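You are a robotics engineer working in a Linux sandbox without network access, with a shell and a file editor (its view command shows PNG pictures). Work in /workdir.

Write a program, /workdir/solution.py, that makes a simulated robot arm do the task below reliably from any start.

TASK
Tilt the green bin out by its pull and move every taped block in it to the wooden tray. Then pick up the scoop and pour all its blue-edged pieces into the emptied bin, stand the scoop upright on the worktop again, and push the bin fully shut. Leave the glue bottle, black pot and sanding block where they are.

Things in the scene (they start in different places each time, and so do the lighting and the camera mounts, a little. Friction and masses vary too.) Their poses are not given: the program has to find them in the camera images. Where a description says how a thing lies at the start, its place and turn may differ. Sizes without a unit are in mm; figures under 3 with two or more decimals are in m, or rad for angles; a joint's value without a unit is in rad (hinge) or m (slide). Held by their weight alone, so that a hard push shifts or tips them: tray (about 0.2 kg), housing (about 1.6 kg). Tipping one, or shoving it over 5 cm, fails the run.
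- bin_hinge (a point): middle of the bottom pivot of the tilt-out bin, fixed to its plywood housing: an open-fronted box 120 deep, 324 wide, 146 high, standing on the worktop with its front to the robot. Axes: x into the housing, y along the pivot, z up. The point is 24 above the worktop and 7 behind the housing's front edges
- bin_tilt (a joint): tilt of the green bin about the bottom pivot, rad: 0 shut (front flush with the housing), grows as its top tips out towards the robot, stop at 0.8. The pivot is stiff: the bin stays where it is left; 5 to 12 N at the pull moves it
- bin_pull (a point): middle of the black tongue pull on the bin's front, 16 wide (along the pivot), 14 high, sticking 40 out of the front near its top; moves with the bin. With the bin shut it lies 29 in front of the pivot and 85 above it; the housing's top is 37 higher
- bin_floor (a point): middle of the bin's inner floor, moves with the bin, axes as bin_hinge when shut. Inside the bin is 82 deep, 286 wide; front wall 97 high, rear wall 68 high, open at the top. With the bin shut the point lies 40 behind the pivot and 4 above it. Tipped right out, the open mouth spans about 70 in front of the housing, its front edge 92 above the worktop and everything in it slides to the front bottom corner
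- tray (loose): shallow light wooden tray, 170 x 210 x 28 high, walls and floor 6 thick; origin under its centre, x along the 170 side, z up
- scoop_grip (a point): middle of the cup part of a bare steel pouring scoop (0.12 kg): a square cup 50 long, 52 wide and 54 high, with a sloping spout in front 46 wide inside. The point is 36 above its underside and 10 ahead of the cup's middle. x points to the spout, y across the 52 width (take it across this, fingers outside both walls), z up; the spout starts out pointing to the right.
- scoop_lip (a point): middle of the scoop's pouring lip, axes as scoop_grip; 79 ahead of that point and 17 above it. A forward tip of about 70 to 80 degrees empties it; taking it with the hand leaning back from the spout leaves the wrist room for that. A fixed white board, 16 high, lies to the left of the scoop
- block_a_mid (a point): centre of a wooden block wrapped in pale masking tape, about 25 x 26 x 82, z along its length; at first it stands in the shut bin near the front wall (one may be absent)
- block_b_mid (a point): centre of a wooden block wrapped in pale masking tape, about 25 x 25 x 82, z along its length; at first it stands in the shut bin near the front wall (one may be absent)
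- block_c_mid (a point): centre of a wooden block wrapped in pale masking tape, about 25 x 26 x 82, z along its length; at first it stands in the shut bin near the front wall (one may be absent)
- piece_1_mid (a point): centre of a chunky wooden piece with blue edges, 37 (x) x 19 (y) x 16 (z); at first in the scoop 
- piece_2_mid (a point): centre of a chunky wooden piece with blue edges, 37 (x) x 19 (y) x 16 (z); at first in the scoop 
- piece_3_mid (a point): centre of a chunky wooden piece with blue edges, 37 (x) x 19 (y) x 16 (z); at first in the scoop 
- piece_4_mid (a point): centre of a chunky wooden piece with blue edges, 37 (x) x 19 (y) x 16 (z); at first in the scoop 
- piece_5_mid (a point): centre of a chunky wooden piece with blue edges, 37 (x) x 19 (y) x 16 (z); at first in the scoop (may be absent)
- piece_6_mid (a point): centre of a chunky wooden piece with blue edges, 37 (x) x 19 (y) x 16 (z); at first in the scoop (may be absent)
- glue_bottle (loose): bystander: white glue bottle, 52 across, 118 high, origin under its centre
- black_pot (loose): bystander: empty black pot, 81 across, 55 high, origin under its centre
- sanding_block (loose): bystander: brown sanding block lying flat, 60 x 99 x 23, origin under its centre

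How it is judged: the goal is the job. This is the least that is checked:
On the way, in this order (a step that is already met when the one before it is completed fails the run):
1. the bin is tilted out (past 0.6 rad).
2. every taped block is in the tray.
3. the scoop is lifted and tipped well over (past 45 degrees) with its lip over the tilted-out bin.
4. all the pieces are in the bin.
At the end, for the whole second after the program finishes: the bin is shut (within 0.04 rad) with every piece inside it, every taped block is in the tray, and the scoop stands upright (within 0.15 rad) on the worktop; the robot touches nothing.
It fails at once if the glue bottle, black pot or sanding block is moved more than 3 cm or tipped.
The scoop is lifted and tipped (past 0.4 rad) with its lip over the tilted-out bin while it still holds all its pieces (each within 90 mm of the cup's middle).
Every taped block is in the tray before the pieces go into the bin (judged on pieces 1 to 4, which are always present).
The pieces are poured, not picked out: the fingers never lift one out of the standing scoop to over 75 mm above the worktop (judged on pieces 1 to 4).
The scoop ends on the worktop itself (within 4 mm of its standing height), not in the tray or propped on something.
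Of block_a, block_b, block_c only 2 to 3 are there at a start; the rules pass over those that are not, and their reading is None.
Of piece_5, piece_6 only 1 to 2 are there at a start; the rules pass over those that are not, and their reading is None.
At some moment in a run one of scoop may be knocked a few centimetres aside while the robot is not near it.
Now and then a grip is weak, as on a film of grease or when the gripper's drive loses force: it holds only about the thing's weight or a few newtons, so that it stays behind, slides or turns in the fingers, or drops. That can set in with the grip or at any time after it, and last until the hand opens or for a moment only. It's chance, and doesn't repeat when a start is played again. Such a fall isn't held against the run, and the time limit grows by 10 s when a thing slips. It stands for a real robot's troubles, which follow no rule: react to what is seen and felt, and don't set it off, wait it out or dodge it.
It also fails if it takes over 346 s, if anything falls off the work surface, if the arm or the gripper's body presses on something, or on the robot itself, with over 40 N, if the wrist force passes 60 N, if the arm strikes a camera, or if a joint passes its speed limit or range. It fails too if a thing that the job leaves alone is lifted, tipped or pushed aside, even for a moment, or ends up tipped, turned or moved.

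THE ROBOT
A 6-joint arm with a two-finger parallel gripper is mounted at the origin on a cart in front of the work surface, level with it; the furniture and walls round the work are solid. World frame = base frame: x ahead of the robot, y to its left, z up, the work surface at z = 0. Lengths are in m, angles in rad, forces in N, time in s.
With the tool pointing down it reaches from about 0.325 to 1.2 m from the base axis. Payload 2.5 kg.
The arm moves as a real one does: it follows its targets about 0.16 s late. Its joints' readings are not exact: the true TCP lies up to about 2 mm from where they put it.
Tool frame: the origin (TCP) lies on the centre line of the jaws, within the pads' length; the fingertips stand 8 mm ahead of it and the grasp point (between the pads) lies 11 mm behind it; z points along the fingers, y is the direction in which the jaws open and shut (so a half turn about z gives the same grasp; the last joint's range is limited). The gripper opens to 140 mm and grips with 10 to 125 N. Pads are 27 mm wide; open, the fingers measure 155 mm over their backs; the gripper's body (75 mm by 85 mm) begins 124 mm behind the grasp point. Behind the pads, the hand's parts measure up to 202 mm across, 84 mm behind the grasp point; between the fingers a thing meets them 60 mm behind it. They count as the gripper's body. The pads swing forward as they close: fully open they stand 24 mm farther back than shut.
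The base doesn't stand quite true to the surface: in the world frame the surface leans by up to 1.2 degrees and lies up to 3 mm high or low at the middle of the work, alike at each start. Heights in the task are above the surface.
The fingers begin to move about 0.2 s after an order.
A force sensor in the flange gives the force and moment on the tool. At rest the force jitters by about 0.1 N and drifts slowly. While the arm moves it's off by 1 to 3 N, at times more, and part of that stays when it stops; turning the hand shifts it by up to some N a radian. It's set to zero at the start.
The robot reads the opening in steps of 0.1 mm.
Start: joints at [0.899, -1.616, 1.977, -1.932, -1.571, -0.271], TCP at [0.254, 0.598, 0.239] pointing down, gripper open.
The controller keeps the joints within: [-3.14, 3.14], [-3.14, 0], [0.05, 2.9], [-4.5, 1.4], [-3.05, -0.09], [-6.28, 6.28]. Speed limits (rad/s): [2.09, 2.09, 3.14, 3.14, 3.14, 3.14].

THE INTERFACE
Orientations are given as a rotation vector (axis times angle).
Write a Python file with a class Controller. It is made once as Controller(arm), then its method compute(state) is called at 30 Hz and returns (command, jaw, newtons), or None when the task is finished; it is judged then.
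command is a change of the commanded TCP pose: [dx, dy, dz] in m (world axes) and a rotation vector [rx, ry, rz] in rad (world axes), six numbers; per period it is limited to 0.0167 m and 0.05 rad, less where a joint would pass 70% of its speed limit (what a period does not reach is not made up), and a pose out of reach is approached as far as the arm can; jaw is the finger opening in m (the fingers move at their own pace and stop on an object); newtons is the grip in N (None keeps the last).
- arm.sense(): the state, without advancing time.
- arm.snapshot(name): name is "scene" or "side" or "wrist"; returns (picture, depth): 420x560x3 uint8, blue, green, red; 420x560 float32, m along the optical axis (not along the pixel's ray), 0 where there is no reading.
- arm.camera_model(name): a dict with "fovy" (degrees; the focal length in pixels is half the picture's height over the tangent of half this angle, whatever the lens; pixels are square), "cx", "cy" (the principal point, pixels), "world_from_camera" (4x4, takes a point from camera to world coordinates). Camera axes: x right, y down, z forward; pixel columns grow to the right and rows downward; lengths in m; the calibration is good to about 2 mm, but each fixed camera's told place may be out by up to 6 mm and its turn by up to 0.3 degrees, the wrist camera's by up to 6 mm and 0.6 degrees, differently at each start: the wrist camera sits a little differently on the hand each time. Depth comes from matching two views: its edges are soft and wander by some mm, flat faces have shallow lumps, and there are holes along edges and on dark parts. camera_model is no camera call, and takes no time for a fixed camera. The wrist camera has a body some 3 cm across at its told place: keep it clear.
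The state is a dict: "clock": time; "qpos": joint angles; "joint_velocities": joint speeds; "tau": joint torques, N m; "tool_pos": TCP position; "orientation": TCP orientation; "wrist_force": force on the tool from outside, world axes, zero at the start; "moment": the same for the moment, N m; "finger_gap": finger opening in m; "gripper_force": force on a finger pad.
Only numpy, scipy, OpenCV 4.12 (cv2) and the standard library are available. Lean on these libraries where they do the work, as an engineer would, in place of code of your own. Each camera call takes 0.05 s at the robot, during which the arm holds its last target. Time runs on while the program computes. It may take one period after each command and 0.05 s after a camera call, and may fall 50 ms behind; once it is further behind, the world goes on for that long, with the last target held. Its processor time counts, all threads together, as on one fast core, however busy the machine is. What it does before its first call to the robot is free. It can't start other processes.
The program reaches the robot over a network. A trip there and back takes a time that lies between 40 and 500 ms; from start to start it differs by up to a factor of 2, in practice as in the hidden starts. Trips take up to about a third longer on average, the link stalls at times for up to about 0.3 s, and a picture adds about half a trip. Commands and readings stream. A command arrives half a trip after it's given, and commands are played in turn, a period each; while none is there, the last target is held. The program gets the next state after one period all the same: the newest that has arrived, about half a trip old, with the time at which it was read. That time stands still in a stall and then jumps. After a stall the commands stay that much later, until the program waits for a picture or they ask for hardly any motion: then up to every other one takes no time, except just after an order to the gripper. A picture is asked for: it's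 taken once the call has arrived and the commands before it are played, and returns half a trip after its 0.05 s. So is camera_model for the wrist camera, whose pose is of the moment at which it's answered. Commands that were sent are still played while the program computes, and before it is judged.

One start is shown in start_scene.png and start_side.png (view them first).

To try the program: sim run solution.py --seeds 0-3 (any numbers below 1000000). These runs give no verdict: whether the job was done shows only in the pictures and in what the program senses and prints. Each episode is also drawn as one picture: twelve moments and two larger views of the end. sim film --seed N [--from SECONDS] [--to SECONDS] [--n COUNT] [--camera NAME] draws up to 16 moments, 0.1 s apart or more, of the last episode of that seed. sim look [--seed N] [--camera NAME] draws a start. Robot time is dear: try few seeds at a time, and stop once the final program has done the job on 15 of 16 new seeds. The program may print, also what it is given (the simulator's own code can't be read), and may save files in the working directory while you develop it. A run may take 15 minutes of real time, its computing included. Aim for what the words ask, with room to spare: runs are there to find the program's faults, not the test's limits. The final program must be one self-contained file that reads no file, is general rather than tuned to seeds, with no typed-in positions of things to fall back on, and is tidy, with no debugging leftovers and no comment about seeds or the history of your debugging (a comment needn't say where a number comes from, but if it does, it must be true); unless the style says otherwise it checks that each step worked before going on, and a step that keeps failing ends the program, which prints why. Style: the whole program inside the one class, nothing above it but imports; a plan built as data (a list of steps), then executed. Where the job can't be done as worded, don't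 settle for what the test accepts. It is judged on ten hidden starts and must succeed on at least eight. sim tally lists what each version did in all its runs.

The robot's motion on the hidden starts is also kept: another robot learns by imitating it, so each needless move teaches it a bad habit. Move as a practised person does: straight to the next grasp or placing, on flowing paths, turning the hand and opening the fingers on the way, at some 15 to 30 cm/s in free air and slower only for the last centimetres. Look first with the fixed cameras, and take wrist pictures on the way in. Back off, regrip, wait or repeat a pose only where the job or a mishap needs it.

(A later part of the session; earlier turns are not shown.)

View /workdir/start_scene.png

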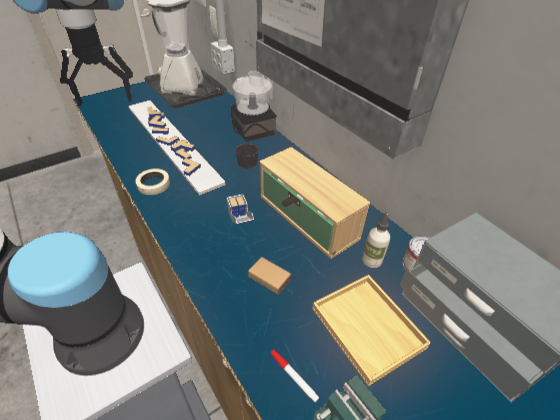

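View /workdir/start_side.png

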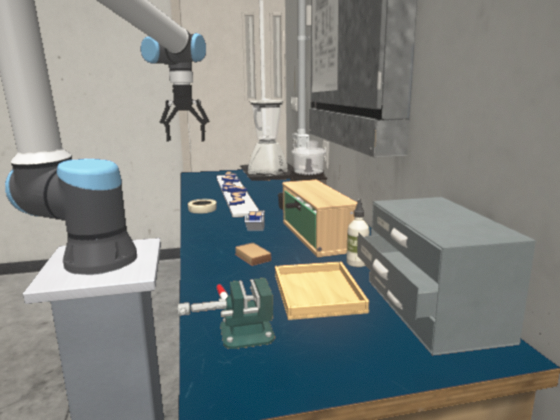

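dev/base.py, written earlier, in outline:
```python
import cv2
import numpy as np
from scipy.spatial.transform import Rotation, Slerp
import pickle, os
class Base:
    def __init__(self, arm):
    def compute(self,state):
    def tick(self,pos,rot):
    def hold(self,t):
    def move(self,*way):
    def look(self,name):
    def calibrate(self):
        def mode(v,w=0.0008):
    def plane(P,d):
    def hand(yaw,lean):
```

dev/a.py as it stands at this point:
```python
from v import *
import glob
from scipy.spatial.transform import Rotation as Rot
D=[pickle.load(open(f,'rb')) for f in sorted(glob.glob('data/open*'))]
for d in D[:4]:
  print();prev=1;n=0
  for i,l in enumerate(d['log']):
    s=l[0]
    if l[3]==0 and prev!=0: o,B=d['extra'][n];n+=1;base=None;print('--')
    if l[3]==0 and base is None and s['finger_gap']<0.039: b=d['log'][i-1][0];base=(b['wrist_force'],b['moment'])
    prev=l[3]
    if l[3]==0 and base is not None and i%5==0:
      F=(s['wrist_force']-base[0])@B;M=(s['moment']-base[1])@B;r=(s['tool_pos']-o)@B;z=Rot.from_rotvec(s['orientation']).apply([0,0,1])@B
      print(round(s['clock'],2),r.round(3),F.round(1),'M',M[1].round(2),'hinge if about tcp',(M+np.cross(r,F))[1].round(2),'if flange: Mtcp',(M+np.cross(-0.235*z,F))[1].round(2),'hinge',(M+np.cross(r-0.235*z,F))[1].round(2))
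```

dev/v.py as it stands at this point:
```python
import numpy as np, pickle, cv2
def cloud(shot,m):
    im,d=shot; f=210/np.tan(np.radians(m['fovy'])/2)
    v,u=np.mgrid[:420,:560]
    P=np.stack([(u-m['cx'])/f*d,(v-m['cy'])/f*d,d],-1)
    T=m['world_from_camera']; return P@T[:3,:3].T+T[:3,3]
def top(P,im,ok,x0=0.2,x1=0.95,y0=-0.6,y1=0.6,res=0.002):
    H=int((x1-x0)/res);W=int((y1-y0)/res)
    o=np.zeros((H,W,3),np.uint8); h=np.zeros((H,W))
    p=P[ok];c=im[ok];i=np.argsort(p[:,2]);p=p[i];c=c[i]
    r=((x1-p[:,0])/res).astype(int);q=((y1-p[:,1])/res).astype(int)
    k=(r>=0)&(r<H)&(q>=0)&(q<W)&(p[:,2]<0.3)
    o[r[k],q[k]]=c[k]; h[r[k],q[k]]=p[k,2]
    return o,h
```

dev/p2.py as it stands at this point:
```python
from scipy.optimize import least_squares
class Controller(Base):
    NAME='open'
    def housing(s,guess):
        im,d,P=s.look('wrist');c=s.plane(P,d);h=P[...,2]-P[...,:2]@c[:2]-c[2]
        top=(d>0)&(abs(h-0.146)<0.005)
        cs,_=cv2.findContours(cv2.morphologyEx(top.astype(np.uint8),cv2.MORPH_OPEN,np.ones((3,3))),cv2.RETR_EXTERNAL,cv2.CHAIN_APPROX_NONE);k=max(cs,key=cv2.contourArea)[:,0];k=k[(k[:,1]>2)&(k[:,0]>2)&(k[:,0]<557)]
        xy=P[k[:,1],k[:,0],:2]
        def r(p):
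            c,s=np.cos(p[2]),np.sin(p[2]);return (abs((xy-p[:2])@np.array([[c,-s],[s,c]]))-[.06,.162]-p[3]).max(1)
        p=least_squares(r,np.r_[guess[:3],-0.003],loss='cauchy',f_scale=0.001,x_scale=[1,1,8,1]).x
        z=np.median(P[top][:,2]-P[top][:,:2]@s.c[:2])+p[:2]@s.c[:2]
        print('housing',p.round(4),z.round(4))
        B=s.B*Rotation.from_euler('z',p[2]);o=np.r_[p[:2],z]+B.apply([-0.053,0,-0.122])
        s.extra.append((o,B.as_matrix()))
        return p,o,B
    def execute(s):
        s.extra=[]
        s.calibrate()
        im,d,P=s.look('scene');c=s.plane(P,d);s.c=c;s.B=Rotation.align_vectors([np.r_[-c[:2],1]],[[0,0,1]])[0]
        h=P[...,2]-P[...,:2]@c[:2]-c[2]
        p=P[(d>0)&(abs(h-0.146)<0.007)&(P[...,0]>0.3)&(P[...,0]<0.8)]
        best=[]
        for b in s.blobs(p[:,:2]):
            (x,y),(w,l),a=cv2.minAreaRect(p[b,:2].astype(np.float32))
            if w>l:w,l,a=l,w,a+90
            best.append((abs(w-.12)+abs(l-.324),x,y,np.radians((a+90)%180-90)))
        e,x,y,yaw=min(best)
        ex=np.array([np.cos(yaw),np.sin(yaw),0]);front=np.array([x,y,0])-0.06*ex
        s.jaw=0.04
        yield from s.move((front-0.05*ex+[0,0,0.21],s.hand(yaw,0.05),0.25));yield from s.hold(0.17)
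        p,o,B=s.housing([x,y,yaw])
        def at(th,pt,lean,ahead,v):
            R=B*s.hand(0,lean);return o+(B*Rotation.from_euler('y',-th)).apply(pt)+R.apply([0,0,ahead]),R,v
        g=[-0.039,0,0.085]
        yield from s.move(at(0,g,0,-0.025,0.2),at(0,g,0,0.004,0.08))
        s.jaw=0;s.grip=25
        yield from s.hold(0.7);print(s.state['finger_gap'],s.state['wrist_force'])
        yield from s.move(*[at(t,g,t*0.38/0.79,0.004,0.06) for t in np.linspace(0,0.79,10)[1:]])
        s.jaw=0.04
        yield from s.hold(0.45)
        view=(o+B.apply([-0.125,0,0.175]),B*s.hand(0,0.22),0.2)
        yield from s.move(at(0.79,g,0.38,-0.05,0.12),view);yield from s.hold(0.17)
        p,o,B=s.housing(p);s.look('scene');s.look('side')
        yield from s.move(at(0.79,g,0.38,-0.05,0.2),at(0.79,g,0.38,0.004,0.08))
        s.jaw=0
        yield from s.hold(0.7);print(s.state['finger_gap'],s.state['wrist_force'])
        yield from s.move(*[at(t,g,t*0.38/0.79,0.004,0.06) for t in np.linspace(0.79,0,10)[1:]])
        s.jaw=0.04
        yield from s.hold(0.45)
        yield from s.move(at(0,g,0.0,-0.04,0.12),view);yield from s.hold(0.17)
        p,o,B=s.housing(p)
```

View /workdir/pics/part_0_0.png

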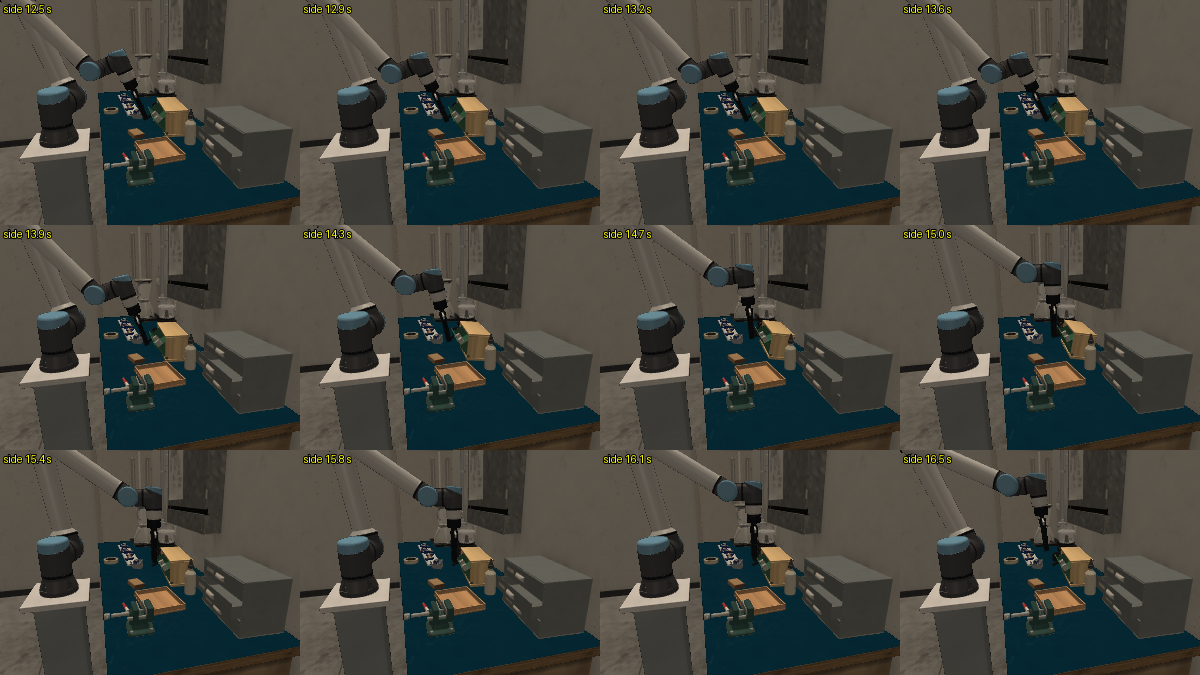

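```bash
cd /workdir; cat > dev/a.py <<'E'
import numpy as np
from base import *
def span(p,R):
    z=R.apply([0,0,1]);c=p-0.3517*z
    a=np.arctan2(c[1],c[0])-np.arcsin(0.17415/np.hypot(*c[:2]));n=np.array([-np.sin(a),np.cos(a),0])
    e=np.cross(z,n);e/=np.linalg.norm(e)
    w=c-0.11985*e-0.17415*n-[0,0,0.1807];D=np.linalg.norm(w)
    return D,np.arccos((D*D-.6127**2-.57155**2)/(2*.6127*.57155))
print(span(np.array([.2536,.5985,.2392]),Base.hand(0,0)),span(np.array([.4794,.0623,.0527]),Base.hand(-0.118,0.38)))
for fx in(0.53,0.55,0.58,0.61,0.63,0.65):
  for y,yaw in((0,0),(0.08,0.12),(0.08,-0.12),(-0.05,-0.12),(-0.05,0.12)):
    p=np.array([fx-0.081,y,0.052])
    L=max(l for l in np.arange(0,0.8,0.01) if span(p,Base.hand(yaw,l))[0]>0.195)
    b=0.78-L
    print(fx,y,yaw,round(L,2),'cam x',round(fx-0.033+0.215*np.sin(b)+0.072*np.cos(b)+0.02,3),'wrist x',round(fx-0.033+0.40*np.sin(b)+0.055,3))
E
python3 dev/a.py 2>&1 | grep -v -i -e warn -e arcsin
```

```text
(np.float64(0.6516926592407725), np.float64(1.977980832602414)) (np.float64(0.2541953538594023), np.float64(2.7144662777219106))
0.53 0 0 0.44 cam x 0.657 wrist x 0.685
0.53 0.08 0.12 0.45 cam x 0.655 wrist x 0.682
0.53 0.08 -0.12 0.47 cam x 0.651 wrist x 0.674
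0.53 -0.05 -0.12 0.44 cam x 0.657 wrist x 0.685
0.53 -0.05 0.12 0.47 cam x 0.651 wrist x 0.674
0.55 0 0 0.48 cam x 0.669 wrist x 0.69
0.55 0.08 0.12 0.49 cam x 0.667 wrist x 0.686
0.55 0.08 -0.12 0.51 cam x 0.664 wrist x 0.679
0.55 -0.05 -0.12 0.48 cam x 0.669 wrist x 0.69
0.55 -0.05 0.12 0.51 cam x 0.664 wrist x 0.679
0.58 0 0 0.54 cam x 0.688 wrist x 0.697
0.58 0.08 0.12 0.56 cam x 0.684 wrist x 0.689
0.58 0.08 -0.12 0.59 cam x 0.678 wrist x 0.678
0.58 -0.05 -0.12 0.55 cam x 0.686 wrist x 0.693
0.58 -0.05 0.12 0.58 cam x 0.68 wrist x 0.681
0.61 0 0 0.62 cam x 0.702 wrist x 0.696
0.61 0.08 0.12 0.64 cam x 0.698 wrist x 0.688
0.61 0.08 -0.12 0.68 cam x 0.69 wrist x 0.672
0.61 -0.05 -0.12 0.62 cam x 0.702 wrist x 0.696
0.61 -0.05 0.12 0.65 cam x 0.696 wrist x 0.684
0.63 0 0 0.67 cam x 0.712 wrist x 0.696
0.63 0.08 0.12 0.69 cam x 0.708 wrist x 0.688
0.63 0.08 -0.12 0.75 cam x 0.695 wrist x 0.664
0.63 -0.05 -0.12 0.68 cam x 0.71 wrist x 0.692
0.63 -0.05 0.12 0.7 cam x 0.706 wrist x 0.684
0.65 0 0 0.74 cam x 0.718 wrist x 0.688
0.65 0.08 0.12 0.76 cam x 0.713 wrist x 0.68
0.65 0.08 -0.12 0.79 cam x 0.707 wrist x 0.668
0.65 -0.05 -0.12 0.75 cam x 0.715 wrist x 0.684
0.65 -0.05 0.12 0.76 cam x 0.713 wrist x 0.68
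```

```bash
cd /workdir; python3 - <<'E'
s=open('dev/p2.py').read()
s=s[:s.index("        g=[-0.039,0,0.085]")].replace("'open'","'rig'")
s+='''        def span(p,R):
            z=R.apply([0,0,1]);c=p-0.3517*z
            a=np.arctan2(c[1],c[0])-np.arcsin(0.17415/np.hypot(*c[:2]));n=np.array([-np.sin(a),np.cos(a),0])
            e=np.cross(z,n);e/=np.linalg.norm(e)
            return np.linalg.norm(c-0.11985*e-0.17415*n-[0,0,0.1807])
        g=[-0.040,0,0.085]
        L=max([0.48]+[l for l in np.arange(0.48,0.72,0.02) if span(*at(0.78,g,l,0.004,0)[:2])>0.2])-0.78;print('L',L)
        def view():
            return (o+B.apply([-0.125,0,0.175]),B*s.hand(0,0.22),0.2)
        def swing(a,b):
            s.jaw=0.04
            yield from s.move(at(a,g,L+a,-0.035,0.2),at(a,g,L+a,0.004,0.08))
            s.jaw=0;s.grip=25
            yield from s.hold(0.4);s.grip=80;yield from s.hold(0.3)
            yield from s.move(*[at(t,g,L+t,0.004,0.06) for t in np.linspace(a,b,10)[1:]])
            s.jaw=0.04
            yield from s.hold(0.4)
            yield from s.move(at(b,g,L+b,-0.05,0.12),view());yield from s.hold(0.17)
        yield from swing(0,0.78)
        p,o,B=s.housing(p)
        yield from swing(0.77,0)
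        p,o,B=s.housing(p)
        yield from swing(0,0.78)
        p,o,B=s.housing(p)
        s.jaw=0;s.grip=40
        def push(t,off,v):
            R=B*s.hand(0,0.35);return o+(B*Rotation.from_euler('y',-t)).apply([-0.008,0,0.101])+R.apply([-0.0135-off,0,0.001]),R,v
        yield from s.move((push(0.78,0.012,0)[0]+[-0.02,0,0.05],B*s.hand(0,0.35),0.2),push(0.78,0.006,0.1))
        yield from s.move(*[push(t,0.003*(0.78-t)/0.78,0.05) for t in np.linspace(0.78,0,10)])
        yield from s.move(push(0,0.02,0.1),view());yield from s.hold(0.17)
        p,o,B=s.housing(p)
'''
open('dev/p3.py','w').write(s)
E
cat dev/base.py dev/p3.py > dev/run.py; sim run dev/run.py --seeds 4-7
cat > dev/a.py <<'E'
from v import *
import glob
from scipy.spatial.transform import Rotation as Rot
D=[pickle.load(open(f,'rb')) for f in sorted(glob.glob('data/rig*'))]
def side(s,e):
    P=(cloud(s[1],s[2])-e[0])@e[1];ok=(s[1][1]>0)&(abs(P[...,1])<0.135)&(abs(P[...,0]+0.04)<0.07)&(P[...,2]<0.135)
    o=np.full((420,420,3),0,np.uint8)
    for k in range(0,420,30):cv2.line(o,(k,0),(k,420),(60,0,60));cv2.line(o,(0,k),(420,k),(60,0,60))
    p=P[ok];o[(390-p[:,2]*3000).astype(int).clip(0,419),(330+p[:,0]*3000).astype(int).clip(0,419)]=np.maximum(s[1][0][ok],90);return o
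cv2.imwrite('pics/a.png',np.vstack([np.hstack([d['shots'][3][1][0],d['shots'][4][1][0]]+[side(d['shots'][k+2],d['extra'][k]) for k in (1,2,4)]) for d in D]))
for d in D[:4]:
  print();prev=1;n=0
  for i,l in enumerate(d['log']):
    s=l[0]
    if l[3]==0 and prev!=0: o,B=d['extra'][n];n+=1;base=None;print('--')
    if l[3]==0 and base is None and s['finger_gap']<0.039: b=d['log'][i-1][0];base=(b['wrist_force'],b['moment'])
    prev=l[3]
    if l[3]==0 and base is not None and i%7==0 and n!=3:
      F=(s['wrist_force']-base[0])@B;M=(s['moment']-base[1])@B;r=(s['tool_pos']-o)@B;z=Rot.from_rotvec(s['orientation']).apply([0,0,1])@B
      print(round(s['clock'],2),r.round(3),F.round(1),'M',M[1].round(2),'Mtcp',(M+np.cross(-0.235*z,F))[1].round(2),'hinge',(M+np.cross(r-0.235*z,F))[1].round(2),round(s['gripper_force']),round(s['finger_gap'],4),s['qpos'][2].round(2))
E
python3 dev/a.py
```

View /workdir/pics/a.png

```text
seed 4: ran (29.81 s, 0.06 s of it while the program computed)
  peaks (forces smoothed over 0.04 s; joint_speed as a share of its limit): {'wrist_N': 34.55, 'joint_speed': 0.56}
  printed:
    cal [ 0.0009 -0.      0.0061]
    housing [ 0.6839 -0.011  -0.1042 -0.0021] 0.1428
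    L -0.11999999999999988
    housing [ 0.6802 -0.0088 -0.096  -0.002 ] 0.1427
    housing [ 0.6853 -0.0101 -0.0975 -0.0017] 0.1432
    housing [ 0.6824 -0.0092 -0.0958 -0.0023] 0.1427
    housing [ 0.6822 -0.0092 -0.0939 -0.0023] 0.1429
seed 5: ran (29.74 s, 0.05 s of it while the program computed)
  peaks (forces smoothed over 0.04 s; joint_speed as a share of its limit): {'wrist_N': 31.89, 'joint_speed': 0.53}
  printed:
    cal [0.0037 0.0014 0.004 ]
    housing [ 0.6785 -0.024  -0.1156 -0.0014] 0.1427
    L -0.1399999999999999
    housing [ 0.6752 -0.0242 -0.1146 -0.0015] 0.1426
    housing [ 0.6794 -0.0251 -0.1107 -0.0015] 0.1432
    housing [ 0.678  -0.0253 -0.111  -0.0012] 0.1426
    housing [ 0.6785 -0.0248 -0.1124 -0.0016] 0.1428
seed 6: ran (28.42 s, 0.06 s of it while the program computed)
  peaks (forces smoothed over 0.04 s; joint_speed as a share of its limit): {'wrist_N': 30.9, 'joint_speed': 0.52}
  printed:
    cal [-0.0008  0.0016 -0.0035]
    housing [ 0.6107  0.0573 -0.0325 -0.0027] 0.145
    L -0.30000000000000004
    housing [ 0.6065  0.0584 -0.0316 -0.0029] 0.1452
    housing [ 0.6113  0.0588 -0.0307 -0.0025] 0.1457
    housing [ 0.6083  0.0594 -0.033  -0.0029] 0.1455
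    housing [ 0.6085  0.0594 -0.0342 -0.0027] 0.1452
seed 7: ran (29.77 s)
  peaks (forces smoothed over 0.04 s; joint_speed as a share of its limit): {'wrist_N': 22.54, 'joint_speed': 0.5}
  printed:
    cal [-0.001  -0.0017 -0.0004]
    housing [ 0.6523  0.0588 -0.0642 -0.0028] 0.1446
    L -0.17999999999999994
    housing [ 0.6486  0.0594 -0.0612 -0.0023] 0.1444
    housing [ 0.653   0.0592 -0.0599 -0.003 ] 0.1458
    housing [ 0.6514  0.0598 -0.0589 -0.0024] 0.1443
    housing [ 0.6515  0.0593 -0.0602 -0.0023] 0.1445
seed 4 drawn, picture: /workdir/pics/film_24_4.png
seed 5 drawn, picture: /workdir/pics/film_24_5.png
seed 6 drawn, picture: /workdir/pics/film_24_6.png
seed 7 drawn, picture: /workdir/pics/film_24_7.png
4 run

--
6.67 [-0.041 -0.     0.081] [ 0.2 -0.3  0.1] M 0.02 Mtcp 0.05 hinge 0.07 0 0.0301 2.14
6.9 [-0.04   0.     0.081] [-2.6  2.   7.7] M 1.16 Mtcp 0.31 hinge 0.41 81 0.0118 2.14
7.14 [-0.04   0.     0.081] [-2.4  1.8  7.4] M 1.13 Mtcp 0.32 hinge 0.42 81 0.0118 2.14
7.38 [-0.04   0.     0.081] [1.9 3.7 9.3] M 0.14 Mtcp 0.29 hinge 0.82 81 0.0118 2.14
7.61 [-0.047 -0.     0.078] [-8.6  3.4 23.7] M 3.83 Mtcp 1.56 hinge 2.0 82 0.0118 2.22
7.84 [-0.057 -0.     0.07 ] [-13.2   0.7  22.9] M 3.87 Mtcp 1.33 hinge 1.72 82 0.0118 2.35
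8.07 [-0.067 -0.     0.059] [-12.7   0.4  18.2] M 2.91 Mtcp 1.11 hinge 1.58 82 0.0118 2.48
8.31 [-0.075 -0.     0.048] [-13.4   0.3  14.3] M 2.44 Mtcp 0.89 hinge 1.34 81 0.0118 2.61
--
12.97 [-0.085  0.     0.03 ] [-1.8  0.6  2.2] M 0.02 Mtcp -0.03 hinge 0.11 28 0.0144 2.8
13.21 [-0.086  0.     0.03 ] [-2.2  0.5  2.2] M 0.01 Mtcp -0.11 hinge 0.01 84 0.0111 2.8
13.44 [-0.086 -0.     0.03 ] [-1.4 -0.3  0.8] M 0.05 Mtcp -0.1 hinge -0.07 84 0.0111 2.8
13.68 [-0.085  0.     0.032] [-6.1  0.2  0.1] M 0.84 Mtcp -0.34 hinge -0.53 84 0.0111 2.77
13.91 [-0.078 -0.     0.043] [-4.2  1.3  3.5] M 0.15 Mtcp -0.38 hinge -0.28 84 0.0111 2.66
14.14 [-0.07  -0.     0.055] [-4.7  1.5  7.1] M -0.07 Mtcp -0.64 hinge -0.4 84 0.0111 2.53
14.38 [-0.061 -0.     0.066] [-2.9  1.4  9.6] M 0.13 Mtcp -0.21 hinge 0.18 85 0.0111 2.39
--
--
23.71 [-0.123  0.     0.169] [-0.8  0.3  0.6] M -0.01 Mtcp -0.16 hinge -0.22 0 0.0114 2.41
23.94 [-0.121 -0.001  0.134] [-1.5 -0.5  0.1] M 0.27 Mtcp -0.07 hinge -0.27 0 0.0 2.5
24.18 [-0.116 -0.001  0.1  ] [-1.8  0.2  0.5] M 0.47 Mtcp 0.1 hinge -0.03 0 0.0 2.57
24.41 [-0.105 -0.001  0.078] [-1.5  0.4  0.2] M 0.43 Mtcp 0.12 hinge 0.03 0 0.0 2.58
24.63 [-0.097 -0.     0.062] [-0.9  0.3 -0.8] M 0.41 Mtcp 0.15 hinge 0.02 0 0.0 2.59
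24.87 [-0.095 -0.     0.059] [-1.  -0.1 -0.3] M 0.42 Mtcp 0.17 hinge 0.08 0 0.0 2.59
25.11 [-0.091  0.     0.061] [-1.   0.1 -0.1] M 0.42 Mtcp 0.2 hinge 0.13 0 0.0 2.58
25.34 [-0.083  0.     0.067] [-5.4  0.6  0.5] M 1.6 Mtcp 0.45 hinge 0.13 2 -0.0 2.56
25.57 [-0.074 -0.     0.075] [-1.4  0.6 -0.3] M 0.43 Mtcp 0.11 hinge -0.01 0 -0.0 2.54
25.81 [-0.064 -0.     0.081] [-1.9 -0.1 -0.4] M 0.44 Mtcp -0.01 hinge -0.18 0 -0.0 2.52
26.04 [-0.054 -0.     0.087] [-2.   0.3  0.3] M 0.44 Mtcp 0.02 hinge -0.14 0 -0.0 2.5
26.27 [-0.043 -0.     0.091] [-2.   0.8 -0.4] M 0.45 Mtcp -0.04 hinge -0.24 0 -0.0 2.48
26.51 [-0.032 -0.     0.093] [-1.7  0.5 -0.1] M 0.41 Mtcp 0.03 hinge -0.13 0 -0.0 2.46
26.74 [-0.024 -0.     0.094] [-1.5  0.1 -0.1] M 0.41 Mtcp 0.07 hinge -0.08 0 -0.0 2.44
26.98 [-0.024 -0.     0.094] [-1.4  0.4  0. ] M 0.37 Mtcp 0.06 hinge -0.07 0 -0.0 2.44
27.21 [-0.035 -0.     0.094] [-1.   1.  -0.5] M 0.38 Mtcp 0.12 hinge 0.01 0 -0.0 2.46
27.44 [-0.063 -0.     0.113] [-1.   0.6 -0.5] M 0.31 Mtcp 0.05 hinge -0.09 0 -0.0 2.46
27.68 [-0.094 -0.     0.144] [ 0.4 -0.1  0.1] M 0.16 Mtcp 0.25 hinge 0.32 0 -0.0 2.43

--
6.79 [-0.04   0.     0.081] [-2.6 -2.6  0.3] M 0.87 Mtcp 0.25 hinge 0.05 26 0.0146 2.14
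7.03 [-0.04   0.     0.081] [-2.8  2.   8.5] M 1.36 Mtcp 0.46 hinge 0.57 81 0.0116 2.14
7.25 [-0.04   0.     0.081] [-2.7  2.1  8.5] M 1.37 Mtcp 0.51 hinge 0.63 81 0.0116 2.14
7.49 [-0.041  0.     0.081] [-0.5  4.4 12. ] M 1.02 Mtcp 0.64 hinge 1.1 81 0.0116 2.16
7.72 [-0.05  -0.     0.075] [-11.3   4.3  25.7] M 4.48 Mtcp 1.94 hinge 2.37 83 0.0116 2.26
7.96 [-0.061 -0.     0.066] [-13.6   2.7  20.5] M 3.85 Mtcp 1.53 hinge 1.87 82 0.0116 2.39
8.19 [-0.07  -0.     0.056] [-11.4  -0.2  13.8] M 2.86 Mtcp 1.35 hinge 1.68 82 0.0116 2.53
8.43 [-0.078 -0.     0.043] [-11.6   0.3   8.8] M 2.41 Mtcp 0.94 hinge 1.11 81 0.0116 2.66
--
13.08 [-0.085 -0.     0.03 ] [-1.6  0.1  2. ] M 0.18 Mtcp 0.17 hinge 0.3 83 0.0111 2.8
13.32 [-0.085 -0.     0.03 ] [-2.1  0.1  3.1] M -0.04 Mtcp -0.0 hinge 0.2 83 0.0111 2.8
13.55 [-0.085 -0.     0.03 ] [ 0.2 -0.9 -0.9] M -0.03 Mtcp -0.12 hinge -0.19 83 0.0111 2.8
13.78 [-0.084 -0.     0.034] [-7.5  0.1  1.5] M 0.89 Mtcp -0.39 hinge -0.52 83 0.0111 2.76
14.01 [-0.077 -0.     0.045] [-7.6  1.   6.2] M 0.43 Mtcp -0.54 hinge -0.4 84 0.0111 2.64
14.25 [-0.069 -0.     0.057] [-8.2 -0.3 10.3] M 0.4 Mtcp -0.73 hinge -0.49 84 0.0111 2.51
14.48 [-0.059 -0.     0.068] [-9.6 -0.3 17.9] M 0.94 Mtcp -0.71 hinge -0.3 84 0.0111 2.37
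--
--
23.79 [-0.122 -0.     0.169] [1.1 0.1 1.5] M -0.04 Mtcp 0.29 hinge 0.64 0 0.0114 2.4
24.03 [-0.12  -0.001  0.133] [ 0.8  1.1 -0.1] M 0.25 Mtcp 0.41 hinge 0.5 0 0.0 2.49
24.26 [-0.116 -0.001  0.1  ] [-0.4  0.8 -1.8] M 0.41 Mtcp 0.19 hinge -0.06 0 0.0 2.56
24.49 [-0.105 -0.     0.078] [ 0.3  0.7 -1.3] M 0.33 Mtcp 0.29 hinge 0.18 0 0.0 2.58
24.73 [-0.097 -0.     0.062] [ 0.6  0.5 -1.3] M 0.32 Mtcp 0.36 hinge 0.27 0 0.0 2.58
24.96 [-0.095  0.     0.059] [-0.4  0.2 -1.1] M 0.37 Mtcp 0.19 hinge 0.07 0 0.0 2.58
25.2 [-0.091  0.     0.061] [-0.2  0.6 -1.4] M 0.36 Mtcp 0.21 hinge 0.08 0 0.0 2.57
25.43 [-0.083 -0.     0.067] [-0.4  0.5 -1.7] M 0.35 Mtcp 0.13 hinge -0.04 0 0.0 2.55
25.65 [-0.074  0.     0.075] [ 0.   0.1 -1.6] M 0.33 Mtcp 0.21 hinge 0.09 0 0.0 2.53
25.9 [-0.064 -0.     0.082] [-0.1  0.2 -0.7] M 0.37 Mtcp 0.28 hinge 0.23 0 0.0 2.51
26.12 [-0.054 -0.     0.087] [-0.4  0.5 -0.9] M 0.33 Mtcp 0.17 hinge 0.09 0 0.0 2.49
26.36 [-0.043 -0.     0.091] [-1.1  0.5 -1.4] M 0.36 Mtcp -0.0 hinge -0.17 0 0.0 2.47
26.59 [-0.032  0.     0.093] [ 0.   0.4 -0.8] M 0.34 Mtcp 0.28 hinge 0.25 0 0.0 2.45
26.82 [-0.024 -0.     0.094] [-0.   0.7 -1.1] M 0.33 Mtcp 0.23 hinge 0.2 0 0.0 2.44
27.05 [-0.024 -0.     0.094] [-0.3  0.6 -0.6] M 0.31 Mtcp 0.21 hinge 0.17 0 0.0 2.43
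27.3 [-0.036 -0.     0.094] [ 0.8  0.7 -1.8] M 0.3 Mtcp 0.34 hinge 0.35 0 0.0 2.45
27.52 [-0.063 -0.     0.113] [ 0.8  0.3 -1.1] M 0.23 Mtcp 0.33 hinge 0.36 0 0.0 2.45
27.76 [-0.095 -0.     0.145] [-0.3  0.1 -0.7] M 0.15 Mtcp 0.03 hinge -0.08 0 0.0 2.42

--
5.72 [-0.041  0.     0.081] [-0.1 -0.  -0.2] M -0.0 Mtcp -0.02 hinge -0.03 0 0.0219 2.14
5.96 [-0.041  0.     0.081] [-3.3  1.3  7.9] M 1.84 Mtcp 0.55 hinge 0.6 81 0.0118 2.14
6.18 [-0.041  0.     0.081] [-3.5  1.4  7.9] M 1.84 Mtcp 0.51 hinge 0.55 81 0.0118 2.14
6.42 [-0.041  0.     0.081] [-0.3  3.8 12.7] M 1.5 Mtcp 0.59 hinge 1.1 82 0.0118 2.15
6.65 [-0.049  0.     0.077] [-5.3  3.7 18.4] M 3.46 Mtcp 1.4 hinge 1.89 82 0.0118 2.23
6.89 [-0.06  -0.     0.068] [-8.1  2.2 20. ] M 4.07 Mtcp 1.99 hinge 2.64 82 0.0118 2.36
7.12 [-0.069 -0.     0.058] [-8.4  2.1 17.1] M 3.74 Mtcp 2.23 hinge 2.93 82 0.0118 2.49
7.35 [-0.077 -0.     0.046] [-7.3  0.6 14.3] M 3.24 Mtcp 2.46 hinge 3.23 82 0.0118 2.62
--
11.88 [-0.086 -0.     0.03 ] [-13.7  -0.2  10.8] M 2.51 Mtcp 0.79 hinge 1.32 73 0.0114 2.8
12.11 [-0.086 -0.     0.03 ] [-1.1  0.1  1.8] M -0.02 Mtcp -0.06 hinge 0.06 82 0.0111 2.8
12.35 [-0.086 -0.     0.03 ] [ 2.8 -1.6 -2.9] M -0.46 Mtcp -0.18 hinge -0.35 82 0.0111 2.8
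12.57 [-0.085  0.     0.033] [-6.1 -0.1 -1. ] M 1.28 Mtcp -0.13 hinge -0.42 83 0.0111 2.76
12.82 [-0.078 -0.     0.045] [-6.7  0.8  0.7] M 0.8 Mtcp -0.68 hinge -0.93 83 0.0111 2.63
13.04 [-0.071 -0.     0.056] [-7.1 -0.4  2.1] M 0.74 Mtcp -0.86 hinge -1.11 83 0.0111 2.51
13.28 [-0.061 -0.     0.067] [-8.1 -0.7  5.8] M 1.01 Mtcp -0.92 hinge -1.11 84 0.0111 2.37
13.51 [-0.05  -0.     0.076] [-11.7   1.3  14. ] M 2.64 Mtcp -0.65 hinge -0.83 84 0.0111 2.25
--
--
22.33 [-0.122 -0.001  0.174] [-0.7  0.5  0.7] M -0.0 Mtcp -0.14 hinge -0.18 0 0.0301 2.47
22.57 [-0.121 -0.001  0.149] [-0.   0.3  1.3] M 0.11 Mtcp 0.19 hinge 0.35 0 0.0 2.54
22.81 [-0.118  0.     0.109] [-0.4  0.5  0.2] M 0.41 Mtcp 0.34 hinge 0.32 0 0.0 2.64
23.03 [-0.109  0.     0.085] [-0.3 -0.3  1.5] M 0.35 Mtcp 0.41 hinge 0.54 0 0.0 2.67
23.27 [-0.099  0.     0.066] [0.3 0.1 0.3] M 0.34 Mtcp 0.43 hinge 0.48 0 0.0 2.68
23.51 [-0.095  0.     0.059] [-0.3 -0.2  1.1] M 0.34 Mtcp 0.36 hinge 0.45 0 0.0 2.69
23.74 [-0.093  0.     0.059] [-0.7  0.1  0.6] M 0.37 Mtcp 0.27 hinge 0.28 0 0.0 2.68
23.98 [-0.085  0.     0.065] [0.  0.2 0.4] M 0.32 Mtcp 0.37 hinge 0.41 0 0.0 2.67
24.21 [-0.077 -0.     0.073] [-0.7  0.   0.6] M 0.34 Mtcp 0.23 hinge 0.23 0 0.0 2.65
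24.44 [-0.067 -0.     0.079] [-0.7  0.1  0.2] M 0.34 Mtcp 0.2 hinge 0.16 0 0.0 2.63
24.67 [-0.058 -0.     0.085] [-0.6  0.6  0.5] M 0.34 Mtcp 0.26 hinge 0.24 0 0.0 2.6
24.9 [-0.047  0.     0.089] [-0.   0.4  0.7] M 0.34 Mtcp 0.39 hinge 0.43 0 0.0 2.58
25.13 [-0.036 -0.     0.092] [-0.2  0.6  1.1] M 0.33 Mtcp 0.38 hinge 0.4 0 0.0 2.56
25.37 [-0.026 -0.     0.094] [0.1 0.5 1.2] M 0.28 Mtcp 0.4 hinge 0.45 0 0.0 2.55
25.6 [-0.023  0.     0.094] [0.  0.3 0.8] M 0.3 Mtcp 0.38 hinge 0.4 0 0.0 2.54
25.83 [-0.029 -0.     0.093] [ 1.5 -0.1  0.8] M 0.25 Mtcp 0.65 hinge 0.81 0 0.0 2.55
26.07 [-0.053 -0.     0.104] [ 0.  -0.3 -0. ] M 0.27 Mtcp 0.27 hinge 0.27 0 0.0 2.56
26.3 [-0.083 -0.     0.134] [-0.1  0.3 -0.2] M 0.17 Mtcp 0.13 hinge 0.11 0 0.0 2.53
26.53 [-0.113 -0.     0.164] [-0.1  0.1  0.7] M 0.11 Mtcp 0.12 hinge 0.17 0 0.0 2.49

--
6.51 [-0.041 -0.     0.081] [-0.   0.1  0.3] M -0.0 Mtcp -0.02 hinge -0.01 0 0.0176 2.15
6.73 [-0.041  0.     0.081] [-2.4  1.3  8.1] M 1.47 Mtcp 0.59 hinge 0.72 81 0.0116 2.15
6.97 [-0.041  0.     0.081] [-2.5  1.3  8.3] M 1.49 Mtcp 0.56 hinge 0.7 81 0.0116 2.15
7.21 [-0.041 -0.     0.081] [ 1.3  2.9 10.4] M 0.63 Mtcp 0.54 hinge 1.08 81 0.0116 2.16
7.44 [-0.049 -0.     0.076] [-5.   2.7 17. ] M 2.65 Mtcp 1.26 hinge 1.72 82 0.0116 2.25
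7.67 [-0.06  -0.     0.067] [-8.7  2.8 17.9] M 3.33 Mtcp 1.69 hinge 2.18 82 0.0116 2.38
7.9 [-0.069 -0.     0.057] [-8.9  1.4 13.2] M 2.82 Mtcp 1.52 hinge 1.92 81 0.0116 2.51
8.14 [-0.077 -0.     0.045] [-8.4  1.  10.4] M 2.52 Mtcp 1.65 hinge 2.07 81 0.0116 2.65
--
12.82 [-0.086 -0.     0.03 ] [-0.2 -0.1  0.1] M -0.01 Mtcp -0.04 hinge -0.04 0 0.0376 2.81
13.06 [-0.086 -0.     0.03 ] [-2.7  0.2  2.9] M 0.23 Mtcp 0.07 hinge 0.24 83 0.0111 2.81
13.3 [-0.086 -0.     0.03 ] [-3.1  0.3  3.5] M 0.16 Mtcp 0.01 hinge 0.22 83 0.0111 2.81
13.53 [-0.086 -0.     0.03 ] [ 2.6 -1.3 -4.6] M -0.04 Mtcp -0.13 hinge -0.45 82 0.0111 2.81
13.76 [-0.083 -0.     0.034] [-4.6 -1.  -0.7] M 0.83 Mtcp -0.2 hinge -0.41 83 0.0111 2.75
14.0 [-0.076 -0.     0.047] [-4.9 -0.4  1.5] M 0.35 Mtcp -0.61 hinge -0.73 83 0.0111 2.62
14.23 [-0.068 -0.     0.059] [-5.4 -0.4  5.8] M 0.2 Mtcp -0.75 hinge -0.67 84 0.0111 2.49
--
--
23.74 [-0.123 -0.     0.169] [0.3 0.3 1.4] M -0.04 Mtcp 0.11 hinge 0.33 0 0.0073 2.44
23.98 [-0.121 -0.     0.134] [-0.6  0.1  0.1] M 0.26 Mtcp 0.12 hinge 0.05 0 0.0 2.53
24.21 [-0.115 -0.     0.099] [-1.4 -0.3  0.4] M 0.41 Mtcp 0.14 hinge 0.05 0 0.0 2.6
24.43 [-0.105 -0.     0.078] [-1.4 -0.8  0.6] M 0.33 Mtcp 0.07 hinge 0.02 0 0.0 2.62
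24.67 [-0.097 -0.     0.062] [-1.1 -0.3 -0. ] M 0.31 Mtcp 0.06 hinge -0.01 0 0.0 2.62
24.91 [-0.095 -0.     0.059] [-1.  -0.2  0.6] M 0.33 Mtcp 0.16 hinge 0.16 0 0.0 2.62
25.14 [-0.091 -0.     0.061] [-1.5 -0.1 -0.1] M 0.36 Mtcp 0.01 hinge -0.1 0 0.0 2.62
25.37 [-0.083 -0.     0.067] [-1.1 -0.1  0.3] M 0.34 Mtcp 0.13 hinge 0.08 0 0.0 2.6
25.6 [-0.074 -0.     0.075] [-1.2 -0.4 -0.5] M 0.35 Mtcp 0.06 hinge -0.07 0 0.0 2.58
25.84 [-0.064 -0.     0.082] [-1.6 -0.   0. ] M 0.33 Mtcp -0.02 hinge -0.14 0 0.0 2.55
26.07 [-0.054 -0.     0.087] [-1.6 -0.1 -0.4] M 0.35 Mtcp -0.02 hinge -0.18 0 0.0 2.53
26.31 [-0.043 -0.     0.091] [-1.3  0.   0.1] M 0.35 Mtcp 0.08 hinge -0.04 0 0.0 2.51
26.54 [-0.031 -0.     0.093] [-0.8 -0.4 -0.3] M 0.32 Mtcp 0.12 hinge 0.04 0 0.0 2.49
26.77 [-0.024 -0.     0.094] [-1.1  0.1  0.1] M 0.31 Mtcp 0.08 hinge -0.02 0 0.0 2.48
27.01 [-0.024 -0.     0.094] [-0.6 -0.   0.2] M 0.29 Mtcp 0.16 hinge 0.11 0 0.0 2.48
27.24 [-0.036 -0.     0.094] [ 0.1 -0.4 -1.2] M 0.33 Mtcp 0.27 hinge 0.24 0 0.0 2.49
27.48 [-0.064 -0.     0.114] [-0.6  0.2 -0.6] M 0.26 Mtcp 0.08 hinge -0.03 0 0.0 2.49
27.71 [-0.096 -0.     0.147] [-0.2  0.1  0.3] M 0.14 Mtcp 0.12 hinge 0.12 0 0.0 2.46
```

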